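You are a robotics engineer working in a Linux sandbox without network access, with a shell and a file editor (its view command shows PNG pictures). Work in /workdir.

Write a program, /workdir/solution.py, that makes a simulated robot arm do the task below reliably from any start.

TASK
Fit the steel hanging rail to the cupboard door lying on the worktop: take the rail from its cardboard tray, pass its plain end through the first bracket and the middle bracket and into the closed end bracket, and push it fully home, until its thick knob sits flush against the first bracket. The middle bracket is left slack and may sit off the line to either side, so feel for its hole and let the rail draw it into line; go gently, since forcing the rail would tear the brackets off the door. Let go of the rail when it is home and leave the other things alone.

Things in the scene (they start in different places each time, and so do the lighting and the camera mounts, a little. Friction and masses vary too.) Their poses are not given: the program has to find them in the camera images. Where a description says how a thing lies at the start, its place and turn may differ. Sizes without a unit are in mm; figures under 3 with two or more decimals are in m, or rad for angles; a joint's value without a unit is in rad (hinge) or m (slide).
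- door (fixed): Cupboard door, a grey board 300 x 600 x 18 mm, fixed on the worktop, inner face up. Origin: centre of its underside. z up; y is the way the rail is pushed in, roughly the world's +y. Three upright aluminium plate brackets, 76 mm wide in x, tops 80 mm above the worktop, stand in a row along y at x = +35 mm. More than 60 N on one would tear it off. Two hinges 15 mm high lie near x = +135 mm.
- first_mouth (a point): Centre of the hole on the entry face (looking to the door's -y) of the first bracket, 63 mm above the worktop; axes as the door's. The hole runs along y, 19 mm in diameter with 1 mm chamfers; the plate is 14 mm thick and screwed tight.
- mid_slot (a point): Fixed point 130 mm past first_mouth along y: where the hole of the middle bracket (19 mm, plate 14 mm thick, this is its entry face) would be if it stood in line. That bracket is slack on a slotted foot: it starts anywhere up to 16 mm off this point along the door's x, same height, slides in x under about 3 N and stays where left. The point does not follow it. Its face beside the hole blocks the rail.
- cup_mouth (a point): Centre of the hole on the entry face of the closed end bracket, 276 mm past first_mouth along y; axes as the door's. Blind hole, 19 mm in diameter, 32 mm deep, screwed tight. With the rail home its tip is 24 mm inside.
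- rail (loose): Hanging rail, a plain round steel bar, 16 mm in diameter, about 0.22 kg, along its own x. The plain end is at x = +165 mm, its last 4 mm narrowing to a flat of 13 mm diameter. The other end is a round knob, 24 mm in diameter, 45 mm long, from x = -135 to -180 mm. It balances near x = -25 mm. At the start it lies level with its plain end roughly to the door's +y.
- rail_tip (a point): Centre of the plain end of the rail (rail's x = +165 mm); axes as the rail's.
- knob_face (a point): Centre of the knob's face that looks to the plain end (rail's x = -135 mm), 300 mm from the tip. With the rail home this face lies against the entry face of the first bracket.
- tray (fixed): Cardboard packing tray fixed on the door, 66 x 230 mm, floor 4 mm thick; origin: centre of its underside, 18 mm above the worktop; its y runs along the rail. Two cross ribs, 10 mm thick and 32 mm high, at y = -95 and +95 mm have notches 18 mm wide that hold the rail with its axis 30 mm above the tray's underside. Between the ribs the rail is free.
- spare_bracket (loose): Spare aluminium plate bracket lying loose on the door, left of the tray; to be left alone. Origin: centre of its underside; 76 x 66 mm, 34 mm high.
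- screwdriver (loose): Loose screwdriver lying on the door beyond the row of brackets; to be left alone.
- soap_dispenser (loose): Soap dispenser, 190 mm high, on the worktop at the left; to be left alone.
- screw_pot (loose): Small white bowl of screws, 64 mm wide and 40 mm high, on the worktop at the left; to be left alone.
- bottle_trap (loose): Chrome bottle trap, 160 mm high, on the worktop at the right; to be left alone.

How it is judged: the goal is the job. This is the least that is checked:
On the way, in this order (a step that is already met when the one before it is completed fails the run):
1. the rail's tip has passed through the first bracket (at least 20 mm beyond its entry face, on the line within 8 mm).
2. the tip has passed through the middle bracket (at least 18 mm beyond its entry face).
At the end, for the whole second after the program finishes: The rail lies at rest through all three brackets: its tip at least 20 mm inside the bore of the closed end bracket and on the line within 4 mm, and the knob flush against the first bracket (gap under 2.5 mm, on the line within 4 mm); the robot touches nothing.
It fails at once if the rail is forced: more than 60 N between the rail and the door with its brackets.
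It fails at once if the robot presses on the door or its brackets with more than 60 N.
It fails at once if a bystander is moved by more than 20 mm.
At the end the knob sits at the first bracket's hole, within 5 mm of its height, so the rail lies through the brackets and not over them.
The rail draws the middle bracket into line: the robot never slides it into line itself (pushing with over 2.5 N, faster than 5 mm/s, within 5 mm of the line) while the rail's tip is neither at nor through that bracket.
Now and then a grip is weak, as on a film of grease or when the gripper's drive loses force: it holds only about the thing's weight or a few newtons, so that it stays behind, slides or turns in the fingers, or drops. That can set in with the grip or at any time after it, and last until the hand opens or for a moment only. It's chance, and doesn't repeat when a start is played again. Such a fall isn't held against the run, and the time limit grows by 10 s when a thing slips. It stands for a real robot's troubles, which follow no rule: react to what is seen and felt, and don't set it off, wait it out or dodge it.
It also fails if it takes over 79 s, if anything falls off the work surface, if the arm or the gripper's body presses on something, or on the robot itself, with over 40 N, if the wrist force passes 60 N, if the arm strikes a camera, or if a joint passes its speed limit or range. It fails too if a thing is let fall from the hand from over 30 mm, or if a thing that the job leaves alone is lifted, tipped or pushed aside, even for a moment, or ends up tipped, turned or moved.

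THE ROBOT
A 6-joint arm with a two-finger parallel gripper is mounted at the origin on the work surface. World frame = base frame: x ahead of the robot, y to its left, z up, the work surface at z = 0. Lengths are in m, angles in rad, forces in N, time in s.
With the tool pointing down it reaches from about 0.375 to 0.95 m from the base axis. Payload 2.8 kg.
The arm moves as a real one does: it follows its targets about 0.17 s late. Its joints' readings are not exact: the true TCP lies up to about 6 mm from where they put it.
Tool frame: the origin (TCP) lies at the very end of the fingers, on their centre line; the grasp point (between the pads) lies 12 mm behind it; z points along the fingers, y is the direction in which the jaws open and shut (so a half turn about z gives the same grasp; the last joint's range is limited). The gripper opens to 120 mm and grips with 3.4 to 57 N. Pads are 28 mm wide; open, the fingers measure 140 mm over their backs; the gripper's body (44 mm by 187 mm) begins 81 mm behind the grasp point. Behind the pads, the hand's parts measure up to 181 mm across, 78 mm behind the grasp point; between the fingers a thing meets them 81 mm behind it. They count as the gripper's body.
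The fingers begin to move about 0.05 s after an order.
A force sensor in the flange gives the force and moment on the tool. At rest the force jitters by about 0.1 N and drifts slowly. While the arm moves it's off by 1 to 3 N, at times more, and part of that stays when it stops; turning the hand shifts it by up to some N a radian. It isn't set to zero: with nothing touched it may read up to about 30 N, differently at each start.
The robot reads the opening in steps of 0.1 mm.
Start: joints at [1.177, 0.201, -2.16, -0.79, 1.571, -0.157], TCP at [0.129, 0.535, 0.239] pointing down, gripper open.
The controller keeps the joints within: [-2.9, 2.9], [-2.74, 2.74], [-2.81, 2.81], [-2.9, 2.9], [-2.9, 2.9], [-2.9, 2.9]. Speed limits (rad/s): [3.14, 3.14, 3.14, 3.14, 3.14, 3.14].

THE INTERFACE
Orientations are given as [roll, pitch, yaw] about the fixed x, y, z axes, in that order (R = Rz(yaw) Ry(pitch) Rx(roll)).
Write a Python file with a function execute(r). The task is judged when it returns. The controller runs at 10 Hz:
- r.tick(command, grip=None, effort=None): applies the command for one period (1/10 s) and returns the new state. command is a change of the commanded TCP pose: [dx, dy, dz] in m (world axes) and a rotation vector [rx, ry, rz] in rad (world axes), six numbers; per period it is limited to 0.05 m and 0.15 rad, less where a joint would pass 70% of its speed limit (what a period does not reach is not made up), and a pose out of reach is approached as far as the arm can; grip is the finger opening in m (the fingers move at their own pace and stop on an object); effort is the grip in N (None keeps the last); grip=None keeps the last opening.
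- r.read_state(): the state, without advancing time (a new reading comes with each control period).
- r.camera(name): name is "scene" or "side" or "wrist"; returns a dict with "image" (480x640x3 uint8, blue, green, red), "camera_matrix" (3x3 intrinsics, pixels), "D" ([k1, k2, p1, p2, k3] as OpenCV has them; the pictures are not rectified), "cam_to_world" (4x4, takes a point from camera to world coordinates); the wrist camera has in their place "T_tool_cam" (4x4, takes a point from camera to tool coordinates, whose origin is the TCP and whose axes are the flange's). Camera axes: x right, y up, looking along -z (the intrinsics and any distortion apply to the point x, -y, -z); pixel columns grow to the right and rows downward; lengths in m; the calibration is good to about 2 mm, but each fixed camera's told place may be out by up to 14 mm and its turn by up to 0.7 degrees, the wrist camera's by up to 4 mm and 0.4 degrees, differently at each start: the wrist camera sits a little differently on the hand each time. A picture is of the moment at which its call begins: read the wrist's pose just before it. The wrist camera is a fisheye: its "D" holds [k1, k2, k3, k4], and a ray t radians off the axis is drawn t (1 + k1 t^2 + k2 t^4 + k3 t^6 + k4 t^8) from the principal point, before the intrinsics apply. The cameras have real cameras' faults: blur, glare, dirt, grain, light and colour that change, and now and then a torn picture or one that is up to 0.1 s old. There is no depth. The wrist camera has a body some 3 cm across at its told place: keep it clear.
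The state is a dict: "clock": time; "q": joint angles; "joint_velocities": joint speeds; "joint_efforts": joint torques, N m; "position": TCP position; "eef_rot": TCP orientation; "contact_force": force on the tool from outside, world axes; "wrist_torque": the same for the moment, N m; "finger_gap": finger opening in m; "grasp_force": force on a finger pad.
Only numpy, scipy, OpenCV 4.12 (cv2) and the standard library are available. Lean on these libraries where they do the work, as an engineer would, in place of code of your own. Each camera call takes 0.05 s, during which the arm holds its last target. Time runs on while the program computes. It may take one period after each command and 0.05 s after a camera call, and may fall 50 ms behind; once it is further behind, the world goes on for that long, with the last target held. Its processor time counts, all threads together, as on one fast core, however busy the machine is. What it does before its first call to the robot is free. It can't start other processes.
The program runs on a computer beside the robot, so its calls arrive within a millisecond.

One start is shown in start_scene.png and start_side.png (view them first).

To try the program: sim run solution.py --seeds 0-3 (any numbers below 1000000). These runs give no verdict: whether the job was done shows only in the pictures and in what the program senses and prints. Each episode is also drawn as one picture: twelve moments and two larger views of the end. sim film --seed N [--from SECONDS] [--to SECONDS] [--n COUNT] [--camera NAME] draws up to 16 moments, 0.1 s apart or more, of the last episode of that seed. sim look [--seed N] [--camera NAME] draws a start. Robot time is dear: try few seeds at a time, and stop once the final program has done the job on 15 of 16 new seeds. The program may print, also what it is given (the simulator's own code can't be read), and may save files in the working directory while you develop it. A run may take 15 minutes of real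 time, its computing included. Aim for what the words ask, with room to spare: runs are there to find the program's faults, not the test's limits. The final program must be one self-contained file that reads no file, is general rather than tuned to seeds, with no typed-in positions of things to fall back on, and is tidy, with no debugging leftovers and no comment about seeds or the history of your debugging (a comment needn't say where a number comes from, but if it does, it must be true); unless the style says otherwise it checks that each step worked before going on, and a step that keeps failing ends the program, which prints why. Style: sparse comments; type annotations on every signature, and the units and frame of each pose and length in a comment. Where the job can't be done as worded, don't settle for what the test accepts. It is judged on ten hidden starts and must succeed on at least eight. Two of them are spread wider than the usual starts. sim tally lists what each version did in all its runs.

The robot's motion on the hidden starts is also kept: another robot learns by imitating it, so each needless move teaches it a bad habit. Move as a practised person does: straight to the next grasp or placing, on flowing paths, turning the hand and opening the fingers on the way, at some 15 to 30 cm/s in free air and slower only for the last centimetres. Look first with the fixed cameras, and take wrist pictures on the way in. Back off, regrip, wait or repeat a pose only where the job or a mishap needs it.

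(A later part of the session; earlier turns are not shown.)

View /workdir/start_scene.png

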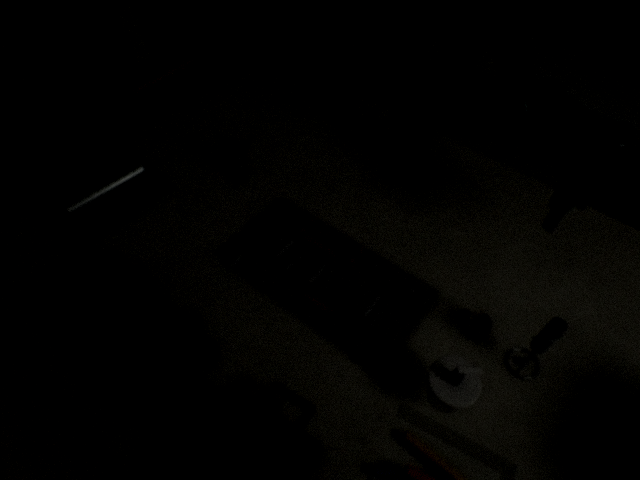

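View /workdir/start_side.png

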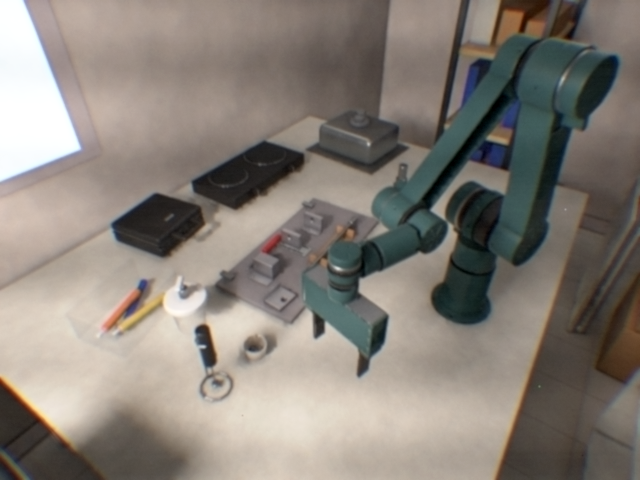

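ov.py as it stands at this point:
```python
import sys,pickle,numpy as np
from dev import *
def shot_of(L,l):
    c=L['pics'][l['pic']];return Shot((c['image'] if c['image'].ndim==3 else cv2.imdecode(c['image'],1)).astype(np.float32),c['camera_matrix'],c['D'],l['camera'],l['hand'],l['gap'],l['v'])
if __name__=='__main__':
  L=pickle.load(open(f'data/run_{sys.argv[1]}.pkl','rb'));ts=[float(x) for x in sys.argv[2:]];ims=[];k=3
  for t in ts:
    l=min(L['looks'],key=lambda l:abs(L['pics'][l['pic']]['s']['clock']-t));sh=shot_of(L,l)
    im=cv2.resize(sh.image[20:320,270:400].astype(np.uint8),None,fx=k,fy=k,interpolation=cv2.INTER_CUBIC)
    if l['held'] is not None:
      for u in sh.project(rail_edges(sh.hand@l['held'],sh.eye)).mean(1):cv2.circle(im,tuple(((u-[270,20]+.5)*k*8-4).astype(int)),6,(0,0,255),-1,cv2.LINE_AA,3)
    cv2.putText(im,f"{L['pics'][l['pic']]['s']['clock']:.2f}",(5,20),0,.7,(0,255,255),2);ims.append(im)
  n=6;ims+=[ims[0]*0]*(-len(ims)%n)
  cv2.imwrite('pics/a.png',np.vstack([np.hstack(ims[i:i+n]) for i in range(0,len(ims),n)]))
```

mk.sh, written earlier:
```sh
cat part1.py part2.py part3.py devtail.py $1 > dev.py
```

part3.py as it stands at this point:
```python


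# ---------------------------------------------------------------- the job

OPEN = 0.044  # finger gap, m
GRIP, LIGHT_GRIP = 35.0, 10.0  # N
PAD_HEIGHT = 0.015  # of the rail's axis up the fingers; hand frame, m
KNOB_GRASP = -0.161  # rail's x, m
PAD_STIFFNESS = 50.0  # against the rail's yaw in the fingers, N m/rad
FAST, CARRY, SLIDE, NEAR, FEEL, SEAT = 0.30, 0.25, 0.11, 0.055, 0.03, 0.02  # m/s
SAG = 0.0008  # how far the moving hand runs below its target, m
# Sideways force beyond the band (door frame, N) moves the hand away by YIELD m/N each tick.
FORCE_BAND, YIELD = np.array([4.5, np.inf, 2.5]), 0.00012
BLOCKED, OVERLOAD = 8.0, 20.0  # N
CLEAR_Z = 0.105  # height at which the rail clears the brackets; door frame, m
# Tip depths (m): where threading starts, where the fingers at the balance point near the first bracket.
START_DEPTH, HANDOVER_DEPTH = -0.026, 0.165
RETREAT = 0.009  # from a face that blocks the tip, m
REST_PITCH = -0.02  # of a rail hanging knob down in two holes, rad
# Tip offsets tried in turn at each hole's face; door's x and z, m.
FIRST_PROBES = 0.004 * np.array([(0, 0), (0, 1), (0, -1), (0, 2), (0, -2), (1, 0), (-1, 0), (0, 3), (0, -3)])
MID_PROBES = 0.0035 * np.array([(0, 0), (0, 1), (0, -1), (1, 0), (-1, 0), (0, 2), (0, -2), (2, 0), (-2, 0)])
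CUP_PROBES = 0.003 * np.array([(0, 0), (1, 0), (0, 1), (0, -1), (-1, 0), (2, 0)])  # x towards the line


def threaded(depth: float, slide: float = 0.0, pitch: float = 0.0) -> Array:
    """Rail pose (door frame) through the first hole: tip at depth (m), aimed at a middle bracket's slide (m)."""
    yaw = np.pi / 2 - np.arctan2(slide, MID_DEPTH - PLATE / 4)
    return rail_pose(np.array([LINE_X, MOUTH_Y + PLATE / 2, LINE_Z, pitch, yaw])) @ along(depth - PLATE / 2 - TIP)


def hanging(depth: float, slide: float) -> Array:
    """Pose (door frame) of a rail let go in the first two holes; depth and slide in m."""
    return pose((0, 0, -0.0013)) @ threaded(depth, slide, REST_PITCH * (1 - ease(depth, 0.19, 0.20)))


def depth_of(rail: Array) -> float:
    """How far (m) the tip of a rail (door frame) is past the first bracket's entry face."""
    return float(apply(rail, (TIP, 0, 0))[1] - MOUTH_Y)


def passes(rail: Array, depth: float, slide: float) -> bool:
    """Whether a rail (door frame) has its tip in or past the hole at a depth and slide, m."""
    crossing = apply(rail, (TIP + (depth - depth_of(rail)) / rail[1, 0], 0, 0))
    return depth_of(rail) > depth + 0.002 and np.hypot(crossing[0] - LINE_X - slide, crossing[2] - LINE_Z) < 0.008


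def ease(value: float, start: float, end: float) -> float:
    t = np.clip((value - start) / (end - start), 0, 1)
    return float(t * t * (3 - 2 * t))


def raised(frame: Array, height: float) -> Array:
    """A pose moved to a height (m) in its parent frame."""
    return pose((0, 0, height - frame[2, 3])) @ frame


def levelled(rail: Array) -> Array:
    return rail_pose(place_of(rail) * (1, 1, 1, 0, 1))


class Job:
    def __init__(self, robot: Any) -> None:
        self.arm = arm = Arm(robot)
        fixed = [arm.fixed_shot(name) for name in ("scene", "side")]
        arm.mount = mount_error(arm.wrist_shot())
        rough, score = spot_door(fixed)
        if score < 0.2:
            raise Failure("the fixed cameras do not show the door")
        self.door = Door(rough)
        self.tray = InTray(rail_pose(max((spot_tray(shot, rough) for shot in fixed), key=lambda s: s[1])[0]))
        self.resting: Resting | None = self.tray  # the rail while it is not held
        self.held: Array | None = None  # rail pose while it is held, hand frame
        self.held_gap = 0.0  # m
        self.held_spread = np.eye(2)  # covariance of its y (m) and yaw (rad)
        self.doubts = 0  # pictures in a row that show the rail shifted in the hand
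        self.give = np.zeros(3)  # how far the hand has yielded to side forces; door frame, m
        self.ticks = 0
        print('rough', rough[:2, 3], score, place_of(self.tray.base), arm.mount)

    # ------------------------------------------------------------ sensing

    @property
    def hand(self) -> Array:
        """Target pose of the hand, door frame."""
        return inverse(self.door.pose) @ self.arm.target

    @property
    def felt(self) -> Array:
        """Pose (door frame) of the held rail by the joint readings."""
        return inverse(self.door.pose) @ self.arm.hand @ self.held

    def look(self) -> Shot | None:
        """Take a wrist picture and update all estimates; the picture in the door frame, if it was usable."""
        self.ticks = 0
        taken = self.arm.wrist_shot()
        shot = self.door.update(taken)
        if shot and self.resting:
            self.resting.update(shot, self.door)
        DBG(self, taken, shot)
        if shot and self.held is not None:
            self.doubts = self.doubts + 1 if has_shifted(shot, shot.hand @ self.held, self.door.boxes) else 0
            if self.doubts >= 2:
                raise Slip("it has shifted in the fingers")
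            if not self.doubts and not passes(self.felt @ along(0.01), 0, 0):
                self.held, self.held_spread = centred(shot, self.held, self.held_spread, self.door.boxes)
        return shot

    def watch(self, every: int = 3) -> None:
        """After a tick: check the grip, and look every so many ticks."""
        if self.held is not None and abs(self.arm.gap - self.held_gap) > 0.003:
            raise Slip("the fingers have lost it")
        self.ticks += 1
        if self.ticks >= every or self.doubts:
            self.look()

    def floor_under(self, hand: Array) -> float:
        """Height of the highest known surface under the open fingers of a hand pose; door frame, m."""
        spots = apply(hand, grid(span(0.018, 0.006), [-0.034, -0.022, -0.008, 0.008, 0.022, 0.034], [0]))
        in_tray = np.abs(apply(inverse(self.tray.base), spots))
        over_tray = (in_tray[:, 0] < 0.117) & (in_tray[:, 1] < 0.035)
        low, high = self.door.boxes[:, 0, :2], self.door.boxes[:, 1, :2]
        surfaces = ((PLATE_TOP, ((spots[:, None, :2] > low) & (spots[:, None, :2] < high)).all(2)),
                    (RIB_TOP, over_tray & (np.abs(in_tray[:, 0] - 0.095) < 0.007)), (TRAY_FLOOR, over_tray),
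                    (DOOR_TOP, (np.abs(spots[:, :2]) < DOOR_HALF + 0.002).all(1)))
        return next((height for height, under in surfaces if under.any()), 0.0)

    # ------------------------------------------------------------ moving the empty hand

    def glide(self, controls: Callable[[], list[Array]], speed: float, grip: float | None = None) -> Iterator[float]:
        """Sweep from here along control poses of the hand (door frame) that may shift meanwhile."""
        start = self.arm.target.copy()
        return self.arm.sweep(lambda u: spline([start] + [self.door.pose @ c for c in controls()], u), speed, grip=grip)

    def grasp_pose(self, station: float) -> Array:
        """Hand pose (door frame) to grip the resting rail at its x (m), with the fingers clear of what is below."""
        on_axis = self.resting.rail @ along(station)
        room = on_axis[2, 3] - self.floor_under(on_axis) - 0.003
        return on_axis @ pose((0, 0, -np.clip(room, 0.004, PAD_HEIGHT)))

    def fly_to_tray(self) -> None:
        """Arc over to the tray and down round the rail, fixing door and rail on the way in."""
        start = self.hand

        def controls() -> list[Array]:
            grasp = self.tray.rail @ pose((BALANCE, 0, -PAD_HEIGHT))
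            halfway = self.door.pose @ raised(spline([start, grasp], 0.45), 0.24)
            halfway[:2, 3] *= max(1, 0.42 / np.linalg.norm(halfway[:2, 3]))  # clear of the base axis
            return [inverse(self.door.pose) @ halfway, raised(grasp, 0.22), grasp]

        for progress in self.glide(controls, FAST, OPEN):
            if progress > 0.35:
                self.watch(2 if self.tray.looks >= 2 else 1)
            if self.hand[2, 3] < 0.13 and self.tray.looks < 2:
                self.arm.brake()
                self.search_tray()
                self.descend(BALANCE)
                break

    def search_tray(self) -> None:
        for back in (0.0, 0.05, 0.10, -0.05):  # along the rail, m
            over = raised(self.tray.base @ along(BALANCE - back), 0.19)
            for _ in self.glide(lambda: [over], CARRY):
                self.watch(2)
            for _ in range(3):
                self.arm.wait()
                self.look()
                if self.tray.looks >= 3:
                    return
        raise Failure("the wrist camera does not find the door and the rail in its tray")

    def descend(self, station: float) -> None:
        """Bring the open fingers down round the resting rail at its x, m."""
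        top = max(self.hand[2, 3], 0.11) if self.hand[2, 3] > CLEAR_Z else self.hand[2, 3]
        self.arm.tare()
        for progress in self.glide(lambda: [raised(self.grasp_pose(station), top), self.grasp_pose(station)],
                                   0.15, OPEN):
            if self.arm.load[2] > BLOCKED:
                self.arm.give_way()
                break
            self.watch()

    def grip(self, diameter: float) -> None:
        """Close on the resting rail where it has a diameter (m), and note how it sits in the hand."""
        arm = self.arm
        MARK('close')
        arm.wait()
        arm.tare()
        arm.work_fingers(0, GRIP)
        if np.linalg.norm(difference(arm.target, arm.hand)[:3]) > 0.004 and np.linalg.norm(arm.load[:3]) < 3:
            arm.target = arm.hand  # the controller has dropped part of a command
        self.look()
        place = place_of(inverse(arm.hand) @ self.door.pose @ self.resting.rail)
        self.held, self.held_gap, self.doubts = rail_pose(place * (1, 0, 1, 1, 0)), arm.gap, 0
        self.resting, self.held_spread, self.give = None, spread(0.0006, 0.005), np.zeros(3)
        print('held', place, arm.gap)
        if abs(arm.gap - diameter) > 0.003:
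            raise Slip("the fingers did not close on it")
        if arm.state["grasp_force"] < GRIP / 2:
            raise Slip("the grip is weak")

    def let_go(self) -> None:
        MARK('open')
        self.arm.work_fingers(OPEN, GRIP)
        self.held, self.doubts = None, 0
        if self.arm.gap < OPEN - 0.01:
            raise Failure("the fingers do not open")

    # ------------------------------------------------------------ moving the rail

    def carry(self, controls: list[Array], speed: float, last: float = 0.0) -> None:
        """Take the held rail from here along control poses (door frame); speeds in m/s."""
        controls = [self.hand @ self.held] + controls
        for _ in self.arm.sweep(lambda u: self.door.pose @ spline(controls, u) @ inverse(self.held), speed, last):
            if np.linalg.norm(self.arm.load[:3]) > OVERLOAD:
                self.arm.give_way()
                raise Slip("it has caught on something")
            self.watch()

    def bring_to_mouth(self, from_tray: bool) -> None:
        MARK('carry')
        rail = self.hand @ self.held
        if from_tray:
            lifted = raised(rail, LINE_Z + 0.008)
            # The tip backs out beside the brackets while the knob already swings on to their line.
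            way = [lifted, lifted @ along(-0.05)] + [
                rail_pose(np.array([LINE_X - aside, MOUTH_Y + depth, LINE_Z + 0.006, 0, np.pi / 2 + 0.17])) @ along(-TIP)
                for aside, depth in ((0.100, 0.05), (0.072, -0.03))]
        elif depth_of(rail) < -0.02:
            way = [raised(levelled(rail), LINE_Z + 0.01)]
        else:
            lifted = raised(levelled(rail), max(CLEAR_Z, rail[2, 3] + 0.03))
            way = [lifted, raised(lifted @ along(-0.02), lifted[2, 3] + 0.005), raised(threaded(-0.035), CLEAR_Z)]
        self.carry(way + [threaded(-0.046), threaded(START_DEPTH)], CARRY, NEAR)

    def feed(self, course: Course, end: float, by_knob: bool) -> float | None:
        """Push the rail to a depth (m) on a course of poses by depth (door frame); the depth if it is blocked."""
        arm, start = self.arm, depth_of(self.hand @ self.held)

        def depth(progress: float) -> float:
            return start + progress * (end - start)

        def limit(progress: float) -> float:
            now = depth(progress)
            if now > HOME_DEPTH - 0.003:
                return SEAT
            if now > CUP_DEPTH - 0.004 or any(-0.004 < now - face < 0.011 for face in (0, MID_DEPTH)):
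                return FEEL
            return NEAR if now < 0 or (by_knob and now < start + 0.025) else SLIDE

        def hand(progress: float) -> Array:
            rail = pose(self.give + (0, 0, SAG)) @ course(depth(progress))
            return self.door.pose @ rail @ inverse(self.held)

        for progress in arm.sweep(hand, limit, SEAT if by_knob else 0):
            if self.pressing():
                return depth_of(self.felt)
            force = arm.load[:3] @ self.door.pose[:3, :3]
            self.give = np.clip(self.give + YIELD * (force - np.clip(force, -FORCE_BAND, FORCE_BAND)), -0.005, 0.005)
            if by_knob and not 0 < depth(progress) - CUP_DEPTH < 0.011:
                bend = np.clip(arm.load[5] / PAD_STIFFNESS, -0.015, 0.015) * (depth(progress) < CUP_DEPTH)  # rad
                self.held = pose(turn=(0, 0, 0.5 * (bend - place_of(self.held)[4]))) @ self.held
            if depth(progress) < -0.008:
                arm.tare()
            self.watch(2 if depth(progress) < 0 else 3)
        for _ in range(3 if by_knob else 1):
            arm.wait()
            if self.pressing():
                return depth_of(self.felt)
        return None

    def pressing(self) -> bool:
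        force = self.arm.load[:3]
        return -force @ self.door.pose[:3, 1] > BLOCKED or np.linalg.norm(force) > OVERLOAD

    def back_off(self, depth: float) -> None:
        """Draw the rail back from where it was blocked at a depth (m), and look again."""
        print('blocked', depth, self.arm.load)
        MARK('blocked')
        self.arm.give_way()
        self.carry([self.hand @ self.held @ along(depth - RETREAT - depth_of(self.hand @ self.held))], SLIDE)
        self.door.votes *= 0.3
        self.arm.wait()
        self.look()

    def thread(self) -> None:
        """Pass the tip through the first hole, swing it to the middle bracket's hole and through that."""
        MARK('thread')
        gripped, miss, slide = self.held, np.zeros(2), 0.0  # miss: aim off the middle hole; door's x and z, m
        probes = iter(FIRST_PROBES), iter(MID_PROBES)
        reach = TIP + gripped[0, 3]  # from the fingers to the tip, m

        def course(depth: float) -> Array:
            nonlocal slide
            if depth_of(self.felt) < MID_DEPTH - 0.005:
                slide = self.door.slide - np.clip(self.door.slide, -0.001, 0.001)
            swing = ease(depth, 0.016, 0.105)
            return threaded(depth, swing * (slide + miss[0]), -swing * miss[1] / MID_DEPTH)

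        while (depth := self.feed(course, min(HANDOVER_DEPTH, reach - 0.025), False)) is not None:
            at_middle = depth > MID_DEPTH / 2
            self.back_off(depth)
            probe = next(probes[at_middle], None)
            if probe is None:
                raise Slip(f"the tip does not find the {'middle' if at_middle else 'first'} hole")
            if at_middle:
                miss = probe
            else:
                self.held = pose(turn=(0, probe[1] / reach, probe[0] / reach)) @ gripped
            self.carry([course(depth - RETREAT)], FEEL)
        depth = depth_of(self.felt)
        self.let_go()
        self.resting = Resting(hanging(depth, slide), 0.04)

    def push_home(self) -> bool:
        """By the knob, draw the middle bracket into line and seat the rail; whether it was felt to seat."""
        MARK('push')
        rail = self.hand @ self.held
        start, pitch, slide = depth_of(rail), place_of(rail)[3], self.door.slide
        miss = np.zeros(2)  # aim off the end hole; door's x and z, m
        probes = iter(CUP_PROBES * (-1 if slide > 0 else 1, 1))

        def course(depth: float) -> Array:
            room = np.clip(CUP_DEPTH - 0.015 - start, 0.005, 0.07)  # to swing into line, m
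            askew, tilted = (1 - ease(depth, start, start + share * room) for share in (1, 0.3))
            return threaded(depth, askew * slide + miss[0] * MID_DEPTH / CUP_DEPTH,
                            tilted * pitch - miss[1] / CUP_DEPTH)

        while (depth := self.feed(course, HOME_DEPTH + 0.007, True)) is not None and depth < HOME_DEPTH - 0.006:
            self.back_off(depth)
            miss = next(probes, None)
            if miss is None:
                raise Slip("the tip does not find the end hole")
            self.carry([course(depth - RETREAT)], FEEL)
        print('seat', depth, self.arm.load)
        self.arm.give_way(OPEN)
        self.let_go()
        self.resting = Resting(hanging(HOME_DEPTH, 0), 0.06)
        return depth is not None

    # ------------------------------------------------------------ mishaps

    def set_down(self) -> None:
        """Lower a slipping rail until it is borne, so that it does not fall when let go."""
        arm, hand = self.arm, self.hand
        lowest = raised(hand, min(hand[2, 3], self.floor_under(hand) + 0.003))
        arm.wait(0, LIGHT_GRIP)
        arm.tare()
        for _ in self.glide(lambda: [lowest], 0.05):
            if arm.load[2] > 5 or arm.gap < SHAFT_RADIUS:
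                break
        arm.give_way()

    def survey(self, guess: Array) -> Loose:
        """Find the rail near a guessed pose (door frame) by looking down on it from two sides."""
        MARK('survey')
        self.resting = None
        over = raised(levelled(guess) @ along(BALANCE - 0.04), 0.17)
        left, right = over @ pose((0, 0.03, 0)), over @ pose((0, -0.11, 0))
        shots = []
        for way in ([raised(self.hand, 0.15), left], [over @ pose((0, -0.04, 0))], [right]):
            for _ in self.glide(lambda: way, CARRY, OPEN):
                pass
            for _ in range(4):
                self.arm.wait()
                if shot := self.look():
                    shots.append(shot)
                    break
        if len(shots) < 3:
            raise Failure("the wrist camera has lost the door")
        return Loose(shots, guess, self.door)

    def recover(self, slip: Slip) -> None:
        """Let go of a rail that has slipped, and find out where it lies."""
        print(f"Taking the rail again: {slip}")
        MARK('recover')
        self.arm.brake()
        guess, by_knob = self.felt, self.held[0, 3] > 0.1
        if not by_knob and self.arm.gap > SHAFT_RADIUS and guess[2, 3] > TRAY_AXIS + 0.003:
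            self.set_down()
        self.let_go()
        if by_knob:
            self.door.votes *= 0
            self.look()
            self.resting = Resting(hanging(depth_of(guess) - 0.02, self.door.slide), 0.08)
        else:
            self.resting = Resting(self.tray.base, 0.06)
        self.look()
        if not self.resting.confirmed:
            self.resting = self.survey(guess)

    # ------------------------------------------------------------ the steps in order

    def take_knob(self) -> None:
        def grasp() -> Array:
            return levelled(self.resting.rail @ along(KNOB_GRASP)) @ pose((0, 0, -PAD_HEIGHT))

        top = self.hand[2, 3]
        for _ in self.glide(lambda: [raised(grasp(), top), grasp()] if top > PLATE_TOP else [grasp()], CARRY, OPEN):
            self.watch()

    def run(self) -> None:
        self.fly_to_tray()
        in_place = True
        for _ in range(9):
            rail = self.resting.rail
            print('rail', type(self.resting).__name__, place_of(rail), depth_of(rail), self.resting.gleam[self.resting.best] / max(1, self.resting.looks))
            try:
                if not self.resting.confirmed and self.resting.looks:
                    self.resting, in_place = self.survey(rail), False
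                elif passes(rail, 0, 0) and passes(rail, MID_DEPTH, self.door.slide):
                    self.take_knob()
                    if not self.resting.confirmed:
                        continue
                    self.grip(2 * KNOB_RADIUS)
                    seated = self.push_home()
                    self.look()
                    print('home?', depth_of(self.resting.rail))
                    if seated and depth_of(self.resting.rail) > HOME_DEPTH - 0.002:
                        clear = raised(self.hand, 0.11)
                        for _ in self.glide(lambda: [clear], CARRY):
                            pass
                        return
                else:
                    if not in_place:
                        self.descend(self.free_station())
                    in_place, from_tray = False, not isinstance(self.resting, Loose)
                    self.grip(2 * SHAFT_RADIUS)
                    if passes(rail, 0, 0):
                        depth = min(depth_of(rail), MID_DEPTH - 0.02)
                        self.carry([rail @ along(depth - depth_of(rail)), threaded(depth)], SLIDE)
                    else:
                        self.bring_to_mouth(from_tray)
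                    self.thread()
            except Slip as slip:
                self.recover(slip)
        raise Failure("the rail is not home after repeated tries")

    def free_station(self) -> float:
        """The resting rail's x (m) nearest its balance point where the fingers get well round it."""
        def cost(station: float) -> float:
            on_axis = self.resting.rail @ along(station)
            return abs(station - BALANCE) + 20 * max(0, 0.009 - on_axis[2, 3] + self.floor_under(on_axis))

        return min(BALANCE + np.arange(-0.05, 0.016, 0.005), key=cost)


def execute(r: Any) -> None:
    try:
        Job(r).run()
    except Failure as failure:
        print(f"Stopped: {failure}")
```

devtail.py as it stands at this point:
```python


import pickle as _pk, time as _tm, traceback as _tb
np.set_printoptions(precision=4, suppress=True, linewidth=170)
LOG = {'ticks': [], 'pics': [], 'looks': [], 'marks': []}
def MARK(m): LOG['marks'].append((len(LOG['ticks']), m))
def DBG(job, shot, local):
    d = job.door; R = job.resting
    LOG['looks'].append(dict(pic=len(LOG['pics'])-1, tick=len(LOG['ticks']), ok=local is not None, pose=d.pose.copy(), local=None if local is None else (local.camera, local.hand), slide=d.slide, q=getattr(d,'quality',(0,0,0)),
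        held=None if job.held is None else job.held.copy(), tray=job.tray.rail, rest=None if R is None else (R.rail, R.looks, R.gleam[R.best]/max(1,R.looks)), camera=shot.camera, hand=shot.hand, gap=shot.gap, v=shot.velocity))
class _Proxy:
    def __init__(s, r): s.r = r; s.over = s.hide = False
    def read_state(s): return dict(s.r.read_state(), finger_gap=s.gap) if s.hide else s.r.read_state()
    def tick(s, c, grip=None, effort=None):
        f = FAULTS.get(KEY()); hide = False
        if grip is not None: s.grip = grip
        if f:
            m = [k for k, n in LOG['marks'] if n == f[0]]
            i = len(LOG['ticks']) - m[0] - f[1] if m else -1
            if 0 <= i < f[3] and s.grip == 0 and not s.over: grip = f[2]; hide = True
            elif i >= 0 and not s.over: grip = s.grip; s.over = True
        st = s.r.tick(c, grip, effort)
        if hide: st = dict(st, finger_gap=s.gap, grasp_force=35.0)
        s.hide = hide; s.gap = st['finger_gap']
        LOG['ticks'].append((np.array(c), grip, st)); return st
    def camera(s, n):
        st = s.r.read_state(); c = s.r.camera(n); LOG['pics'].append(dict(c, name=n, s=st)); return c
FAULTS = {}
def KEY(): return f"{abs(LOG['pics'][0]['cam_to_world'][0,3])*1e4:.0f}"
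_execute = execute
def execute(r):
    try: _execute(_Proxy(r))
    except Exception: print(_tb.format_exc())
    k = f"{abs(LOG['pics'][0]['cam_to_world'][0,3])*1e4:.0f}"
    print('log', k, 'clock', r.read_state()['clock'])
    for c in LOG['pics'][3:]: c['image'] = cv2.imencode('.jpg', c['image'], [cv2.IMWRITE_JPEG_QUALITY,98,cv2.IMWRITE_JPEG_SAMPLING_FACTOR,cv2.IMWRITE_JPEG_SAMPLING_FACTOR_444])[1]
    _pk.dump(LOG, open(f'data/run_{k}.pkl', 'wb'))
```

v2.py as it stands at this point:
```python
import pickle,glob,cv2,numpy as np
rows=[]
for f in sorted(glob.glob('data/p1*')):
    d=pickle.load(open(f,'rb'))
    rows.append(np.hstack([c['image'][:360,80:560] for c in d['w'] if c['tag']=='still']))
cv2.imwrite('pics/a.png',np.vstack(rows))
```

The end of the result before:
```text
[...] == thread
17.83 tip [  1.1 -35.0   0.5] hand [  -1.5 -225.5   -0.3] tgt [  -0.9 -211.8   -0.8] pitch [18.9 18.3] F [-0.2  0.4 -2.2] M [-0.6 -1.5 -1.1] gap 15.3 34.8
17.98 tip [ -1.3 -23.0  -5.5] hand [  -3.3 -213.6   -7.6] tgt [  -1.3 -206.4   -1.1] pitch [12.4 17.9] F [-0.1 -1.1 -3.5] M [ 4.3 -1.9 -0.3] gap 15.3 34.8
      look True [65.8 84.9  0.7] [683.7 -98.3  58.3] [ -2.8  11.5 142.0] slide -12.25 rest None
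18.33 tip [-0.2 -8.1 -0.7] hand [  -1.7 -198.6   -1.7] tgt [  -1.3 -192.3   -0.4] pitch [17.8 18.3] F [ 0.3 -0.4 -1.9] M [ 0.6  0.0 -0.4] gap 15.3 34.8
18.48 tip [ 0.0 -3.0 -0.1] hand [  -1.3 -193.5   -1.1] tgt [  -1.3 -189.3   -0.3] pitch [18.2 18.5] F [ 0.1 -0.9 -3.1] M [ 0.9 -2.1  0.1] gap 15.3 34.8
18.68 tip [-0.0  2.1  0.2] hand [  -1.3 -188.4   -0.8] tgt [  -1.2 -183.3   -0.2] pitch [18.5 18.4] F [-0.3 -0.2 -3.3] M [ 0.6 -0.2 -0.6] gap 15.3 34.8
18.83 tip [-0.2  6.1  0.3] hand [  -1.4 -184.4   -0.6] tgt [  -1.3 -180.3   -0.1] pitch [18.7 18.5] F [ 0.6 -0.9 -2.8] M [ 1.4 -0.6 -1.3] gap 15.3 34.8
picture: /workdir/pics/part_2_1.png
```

```bash
cd /workdir; python3 - <<'E'
def rep(s,a,b):
    assert s.count(a)==1,(s.count(a),a);return s.replace(a,b)
s=open('part3.py').read()
a=s.index("        over = raised(levelled(guess)");b=s.index("        if len(shots) < 3:")
s=s[:a]+'''        over = raised(levelled(guess) @ along(-0.07), SURVEY_Z)
        left, right = over @ pose((0, 0.04, 0)), over @ pose((0, -0.09, 0))
        shots = []
        for way in ([raised(self.hand, SURVEY_Z), left], [right]):
            for progress in self.glide(lambda: way, CARRY, OPEN):
                if len(shots) == 1 and progress > 0.75 and (shot := self.look()):
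                    shots.append(shot)
            for _ in range(4):
                self.arm.wait()
                if shot := self.look():
                    shots.append(shot)
                    break
'''+s[b:]
s=rep(s,"CLEAR_Z = 0.105  # height at which the rail clears the brackets; door frame, m","CLEAR_Z, SURVEY_Z = 0.105, 0.125  # heights of rail and hand that clear the brackets; door frame, m")
open('part3.py','w').write(s)
s=open('devtail.py').read()
s=rep(s,"    except Exception: print(_tb.format_exc())\n","    except Exception: print(_tb.format_exc())\n    finally: _dump(r)\ndef _dump(r):\n")
s=rep(s,"print('log', k, 'clock', r.read_state()['clock'])","print('log', k, 'clock', LOG['ticks'][-1][2]['clock'])")
s=rep(s,"f'data/run_{k}.pkl'","f'data/{PREFIX}_{k}.pkl'").replace("FAULTS = {}","FAULTS = {}; PREFIX = 'run'")
open('devtail.py','w').write(s)
E
cat > f2.py <<'E'
PREFIX='drop'
FAULTS.update({'10526':('carry',18,.021,3),'10589':('carry',20,.021,3),'10679':('carry',7,.021,3),'10628':('carry',12,.021,3),'10562':('thread',3,.021,3),'10447':('carry',15,.021,3)})
def _rec(self, slip):
    print(slip); self.arm.brake(); guess=self.felt
    if self.arm.gap>.008: self.set_down()
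    self.let_go(); LOG['guess']=guess; n=len(LOG['looks'])
    self.resting=self.survey(guess); LOG['survey']=(n,len(LOG['looks']))
    print(place_of(self.resting.rail))
    top=raised(levelled(self.resting.rail)@along(BALANCE),.095)
    for _ in self.glide(lambda:[top],.15): self.watch(2)
    self.arm.wait(); self.look()
    print(place_of(self.resting.rail))
    raise Failure('collected')
Job.recover=_rec
E
sh mk.sh f2.py; sim run dev.py --seeds 0,1,4,5,6,7 | grep -v -e drawn -e rough -e held -e printed
cat > dv.py <<'E'
import glob,pickle,time
from ov import *
np.set_printoptions(precision=1,suppress=True,linewidth=200,floatmode='fixed')
def load(f):
    L=pickle.load(open(f,'rb'));a,b=L['survey']
    S=[replace(shot_of(L,l),camera=l['local'][0],hand=l['local'][1]) for l in L['looks'][a:] if l['ok']]
    d=Door(L['looks'][-1]['pose']);d.slide=L['looks'][-1]['slide'];return L,S,d
def dr(sh,rail,k=2.2):
    im=cv2.resize(sh.image[40:330,230:420].astype(np.uint8),None,fx=k,fy=k,interpolation=cv2.INTER_CUBIC)
    P=np.vstack([rail_edges(rail,sh.eye).mean(1)[::2],apply(rail,[(TIP,0,0),(KNOB_END,0,0)])])
    for u in sh.project(P):cv2.circle(im,tuple(((u-[230,40]+.5)*k*8-4).astype(int)),7,(0,0,255),-1,cv2.LINE_AA,3)
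    return im
if __name__=='__main__':
  rows=[]
  for f in sorted(glob.glob('data/drop*')):
    L,S,d=load(f);t=time.process_time();R=Loose(S[:3],L['guess'],d);t=time.process_time()-t
    print(f,'guess',place_of(L['guess'])*1e3,f'{t:.2f}s');print('   first',R.first*1e3);print('   ',place_of(R.rail)*1e3,R.confirmed)
    for s in S[3:]:R.update(s,d);print('   ',place_of(R.rail)*1e3,round(R.gleam[R.best]/R.looks,2))
    rows.append(np.hstack([dr(s,R.rail) for s in (S[0],S[2],S[-1])]))
  rows+=[rows[0]*0]*(len(rows)%2)
  cv2.imwrite('pics/a.png',np.vstack([np.hstack(rows[i:i+2]) for i in range(0,len(rows),2)][:3]))
E
python3 dv.py
```

View /workdir/pics/a.png

```text
seed 0: ran (13.24 s, 0.34 s of it while the program computed)
  peaks (forces smoothed over 0.04 s; joint_speed as a share of its limit): {'wrist_N': 5.85, 'joint_speed': 0.28}
    rail InTray [-0.084   0.0032  0.048  -0.      1.6202] 0.29300177359258284 0.9943907911143753
    it has shifted in the fingers
    [ 0.0013 -0.3189  0.0175 -0.0734  1.7325]
    [ 0.0017 -0.3189  0.0195 -0.1455  1.7134]
    Stopped: collected
    log 10526 clock 11.8917
seed 1: ran (13.39 s, 0.34 s of it while the program computed)
  peaks (forces smoothed over 0.04 s; joint_speed as a share of its limit): {'wrist_N': 3.14, 'joint_speed': 0.29}
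    rail InTray [-0.0901 -0.0921  0.048  -0.      1.6503] 0.19738876404493355 0.9214428624652038
    the fingers have lost it
    [ 0.0373 -0.2517  0.0294 -0.1322  1.481 ]
    [ 0.0275 -0.2616  0.0335 -0.31    1.5392]
    Stopped: collected
    log 10589 clock 12.0417
seed 4: ran (12.08 s, 0.33 s of it while the program computed)
  peaks (forces smoothed over 0.04 s; joint_speed as a share of its limit): {'wrist_N': 5.33, 'joint_speed': 0.31}
    rail InTray [-0.0874 -0.0548  0.048   0.      1.4932] 0.23474237906443665 0.9991468515872288
    it has shifted in the fingers
    [-0.0959 -0.151   0.0493 -0.1234  1.6084]
    [-0.0958 -0.1511  0.0496 -0.1219  1.6089]
    Stopped: collected
    log 10679 clock 10.7333
seed 5: ran (12.7 s, 0.35 s of it while the program computed)
  peaks (forces smoothed over 0.04 s; joint_speed as a share of its limit): {'wrist_N': 6.92, 'joint_speed': 0.36}
    rail InTray [-0.0983 -0.0323  0.048  -0.      1.6366] 0.25737728819670824 0.9875679658956462
    it has shifted in the fingers
    [ 0.0052 -0.2196  0.0227  0.0052  1.7466]
    [ 0.006  -0.2185  0.0226  0.0103  1.744 ]
    Stopped: collected
    log 10628 clock 11.35
seed 6: ran (14.34 s, 0.39 s of it while the program computed)
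  peaks (forces smoothed over 0.04 s; joint_speed as a share of its limit): {'wrist_N': 4.07, 'joint_speed': 0.27}
    rail InTray [-0.0821 -0.0487  0.048   0.      1.6644] 0.24061562676690393 0.9856663904120884
    the fingers have lost it
    [ 0.0307 -0.2449  0.0193 -0.0678  1.5514]
    [ 0.0328 -0.2524  0.0252 -0.0422  1.5519]
    Stopped: collected
    log 10562 clock 12.9333
seed 7: ran (13.76 s, 0.36 s of it while the program computed)
  peaks (forces smoothed over 0.04 s; joint_speed as a share of its limit): {'wrist_N': 3.32, 'joint_speed': 0.3}
    rail InTray [-0.0938 -0.0117  0.048   0.      1.6465] 0.2777776080141426 0.9938809481163392
    the fingers have lost it
    [-0.0383 -0.2837  0.0218 -0.0652  1.6615]
    [-0.035  -0.2849  0.0286 -0.1001  1.6525]
    Stopped: collected
    log 10447 clock 12.4083
6 run
data/drop_10447.pkl guess [  14.2 -329.7   67.8    4.0 1638.7] 0.31s
   first [ -39.8 -282.5   30.6  -68.5 1663.2]
    [ -38.3 -283.7   21.8  -65.3 1661.5] True
    [ -38.3 -283.7   21.7  -71.0 1661.4] 0.92
    [ -38.3 -283.7   21.1  -81.7 1661.5] 0.91
    [ -38.6 -279.7   20.6  -89.6 1661.2] 0.91
    [ -34.1 -279.0   17.1  -78.6 1654.4] 0.8
    [ -36.5 -279.9   26.8 -118.9 1639.0] 0.81
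    [ -35.3 -284.8   27.4 -126.4 1644.7] 0.82
    [ -35.3 -284.9   27.8 -114.6 1648.1] 0.82
    [ -35.0 -284.9   28.5  -98.7 1652.9] 0.82
data/drop_10526.pkl guess [  20.0 -330.2   64.8    2.3 1625.8] 0.29s
   first [  -0.3 -319.6   24.1  -72.5 1742.1]
    [   1.2 -318.9   17.4  -72.4 1732.8] True
    [   1.1 -317.9   17.5  -79.8 1733.0] 0.97
    [   1.1 -317.9   17.4  -81.3 1733.3] 0.98
    [   1.3 -317.8   17.2  -82.0 1732.5] 0.98
    [   2.4 -317.9   20.7 -118.6 1721.5] 0.98
    [   2.4 -317.9   20.8 -120.6 1720.0] 0.98
    [   1.7 -318.9   19.3 -139.9 1712.1] 0.97
    [   1.7 -318.9   19.4 -146.4 1713.1] 0.97
data/drop_10562.pkl guess [  34.9 -285.9   63.2    0.6 1569.2] 0.29s
   first [  31.9 -244.6   28.0  -80.3 1561.5]
    [  30.6 -243.9   19.4  -67.0 1551.8] True
    [  30.9 -243.9   19.4  -69.4 1549.0] 0.84
    [  30.6 -243.9   19.0  -67.1 1551.0] 0.83
    [  31.0 -243.8   18.4  -65.8 1550.6] 0.82
    [  31.6 -244.9   18.7  -73.5 1548.1] 0.84
    [  32.8 -245.3   24.5  -35.3 1556.1] 0.85
    [  32.9 -245.4   25.3  -38.1 1553.5] 0.84
    [  32.9 -245.4   25.4  -38.7 1551.7] 0.83
data/drop_10589.pkl guess [  35.4 -297.6   60.8   -1.5 1570.0] 0.29s
   first [  39.1 -251.6   27.5 -155.1 1490.5]
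    [  37.4 -250.8   29.7 -133.3 1480.7] True
    [  36.3 -252.0   38.4 -182.9 1489.4] 0.64
    [  36.3 -253.6   42.0 -220.2 1487.1] 0.58
    [  35.7 -248.9   50.7 -261.1 1497.0] 0.53
    [  31.0 -261.5   43.9 -289.4 1507.9] 0.49
    [  29.4 -261.3   36.9 -259.9 1522.1] 0.47
    [  27.8 -261.6   32.8 -260.6 1535.9] 0.46
    [  27.0 -261.3   31.5 -273.3 1547.6] 0.45
data/drop_10628.pkl guess [  -6.9 -313.2   69.3    2.6 1716.3] 0.30s
   first [   7.2 -219.3   22.6   19.4 1733.2]
    [   5.2 -219.6   22.8    5.1 1746.7] True
    [   5.3 -220.6   22.3    4.7 1747.3] 0.98
    [   5.3 -220.7   22.0    1.6 1748.0] 0.99
    [   5.2 -219.7   21.9    0.9 1748.0] 0.99
    [   5.3 -219.6   21.6    1.3 1747.1] 0.99
    [   5.5 -219.6   21.2    4.6 1746.0] 0.99
    [   5.5 -218.6   21.1   11.0 1744.7] 0.99
    [   5.9 -219.5   25.2  -13.2 1743.9] 0.99
    [   6.1 -219.5   25.1  -13.6 1744.8] 0.98
data/drop_10679.pkl guess [ -57.3 -190.1   72.4    4.7 1649.9] 0.30s
   first [ -96.5 -150.6   45.6 -119.8 1613.0]
    [ -95.9 -151.0   49.4 -122.8 1608.6] True
    [ -95.9 -151.0   49.1 -124.9 1608.8] 0.96
    [ -95.9 -151.0   48.9 -126.1 1608.9] 0.95
    [ -95.9 -151.0   48.8 -126.5 1609.0] 0.95
    [ -95.9 -151.0   48.8 -126.0 1609.2] 0.95
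    [ -95.8 -151.0   49.1 -124.4 1609.3] 0.96
    [ -95.7 -151.0   49.5 -122.7 1609.4] 0.96
    [ -95.7 -151.1   49.6 -122.0 1609.0] 0.96
    [ -95.8 -151.1   49.7 -122.0 1608.8] 0.96
```

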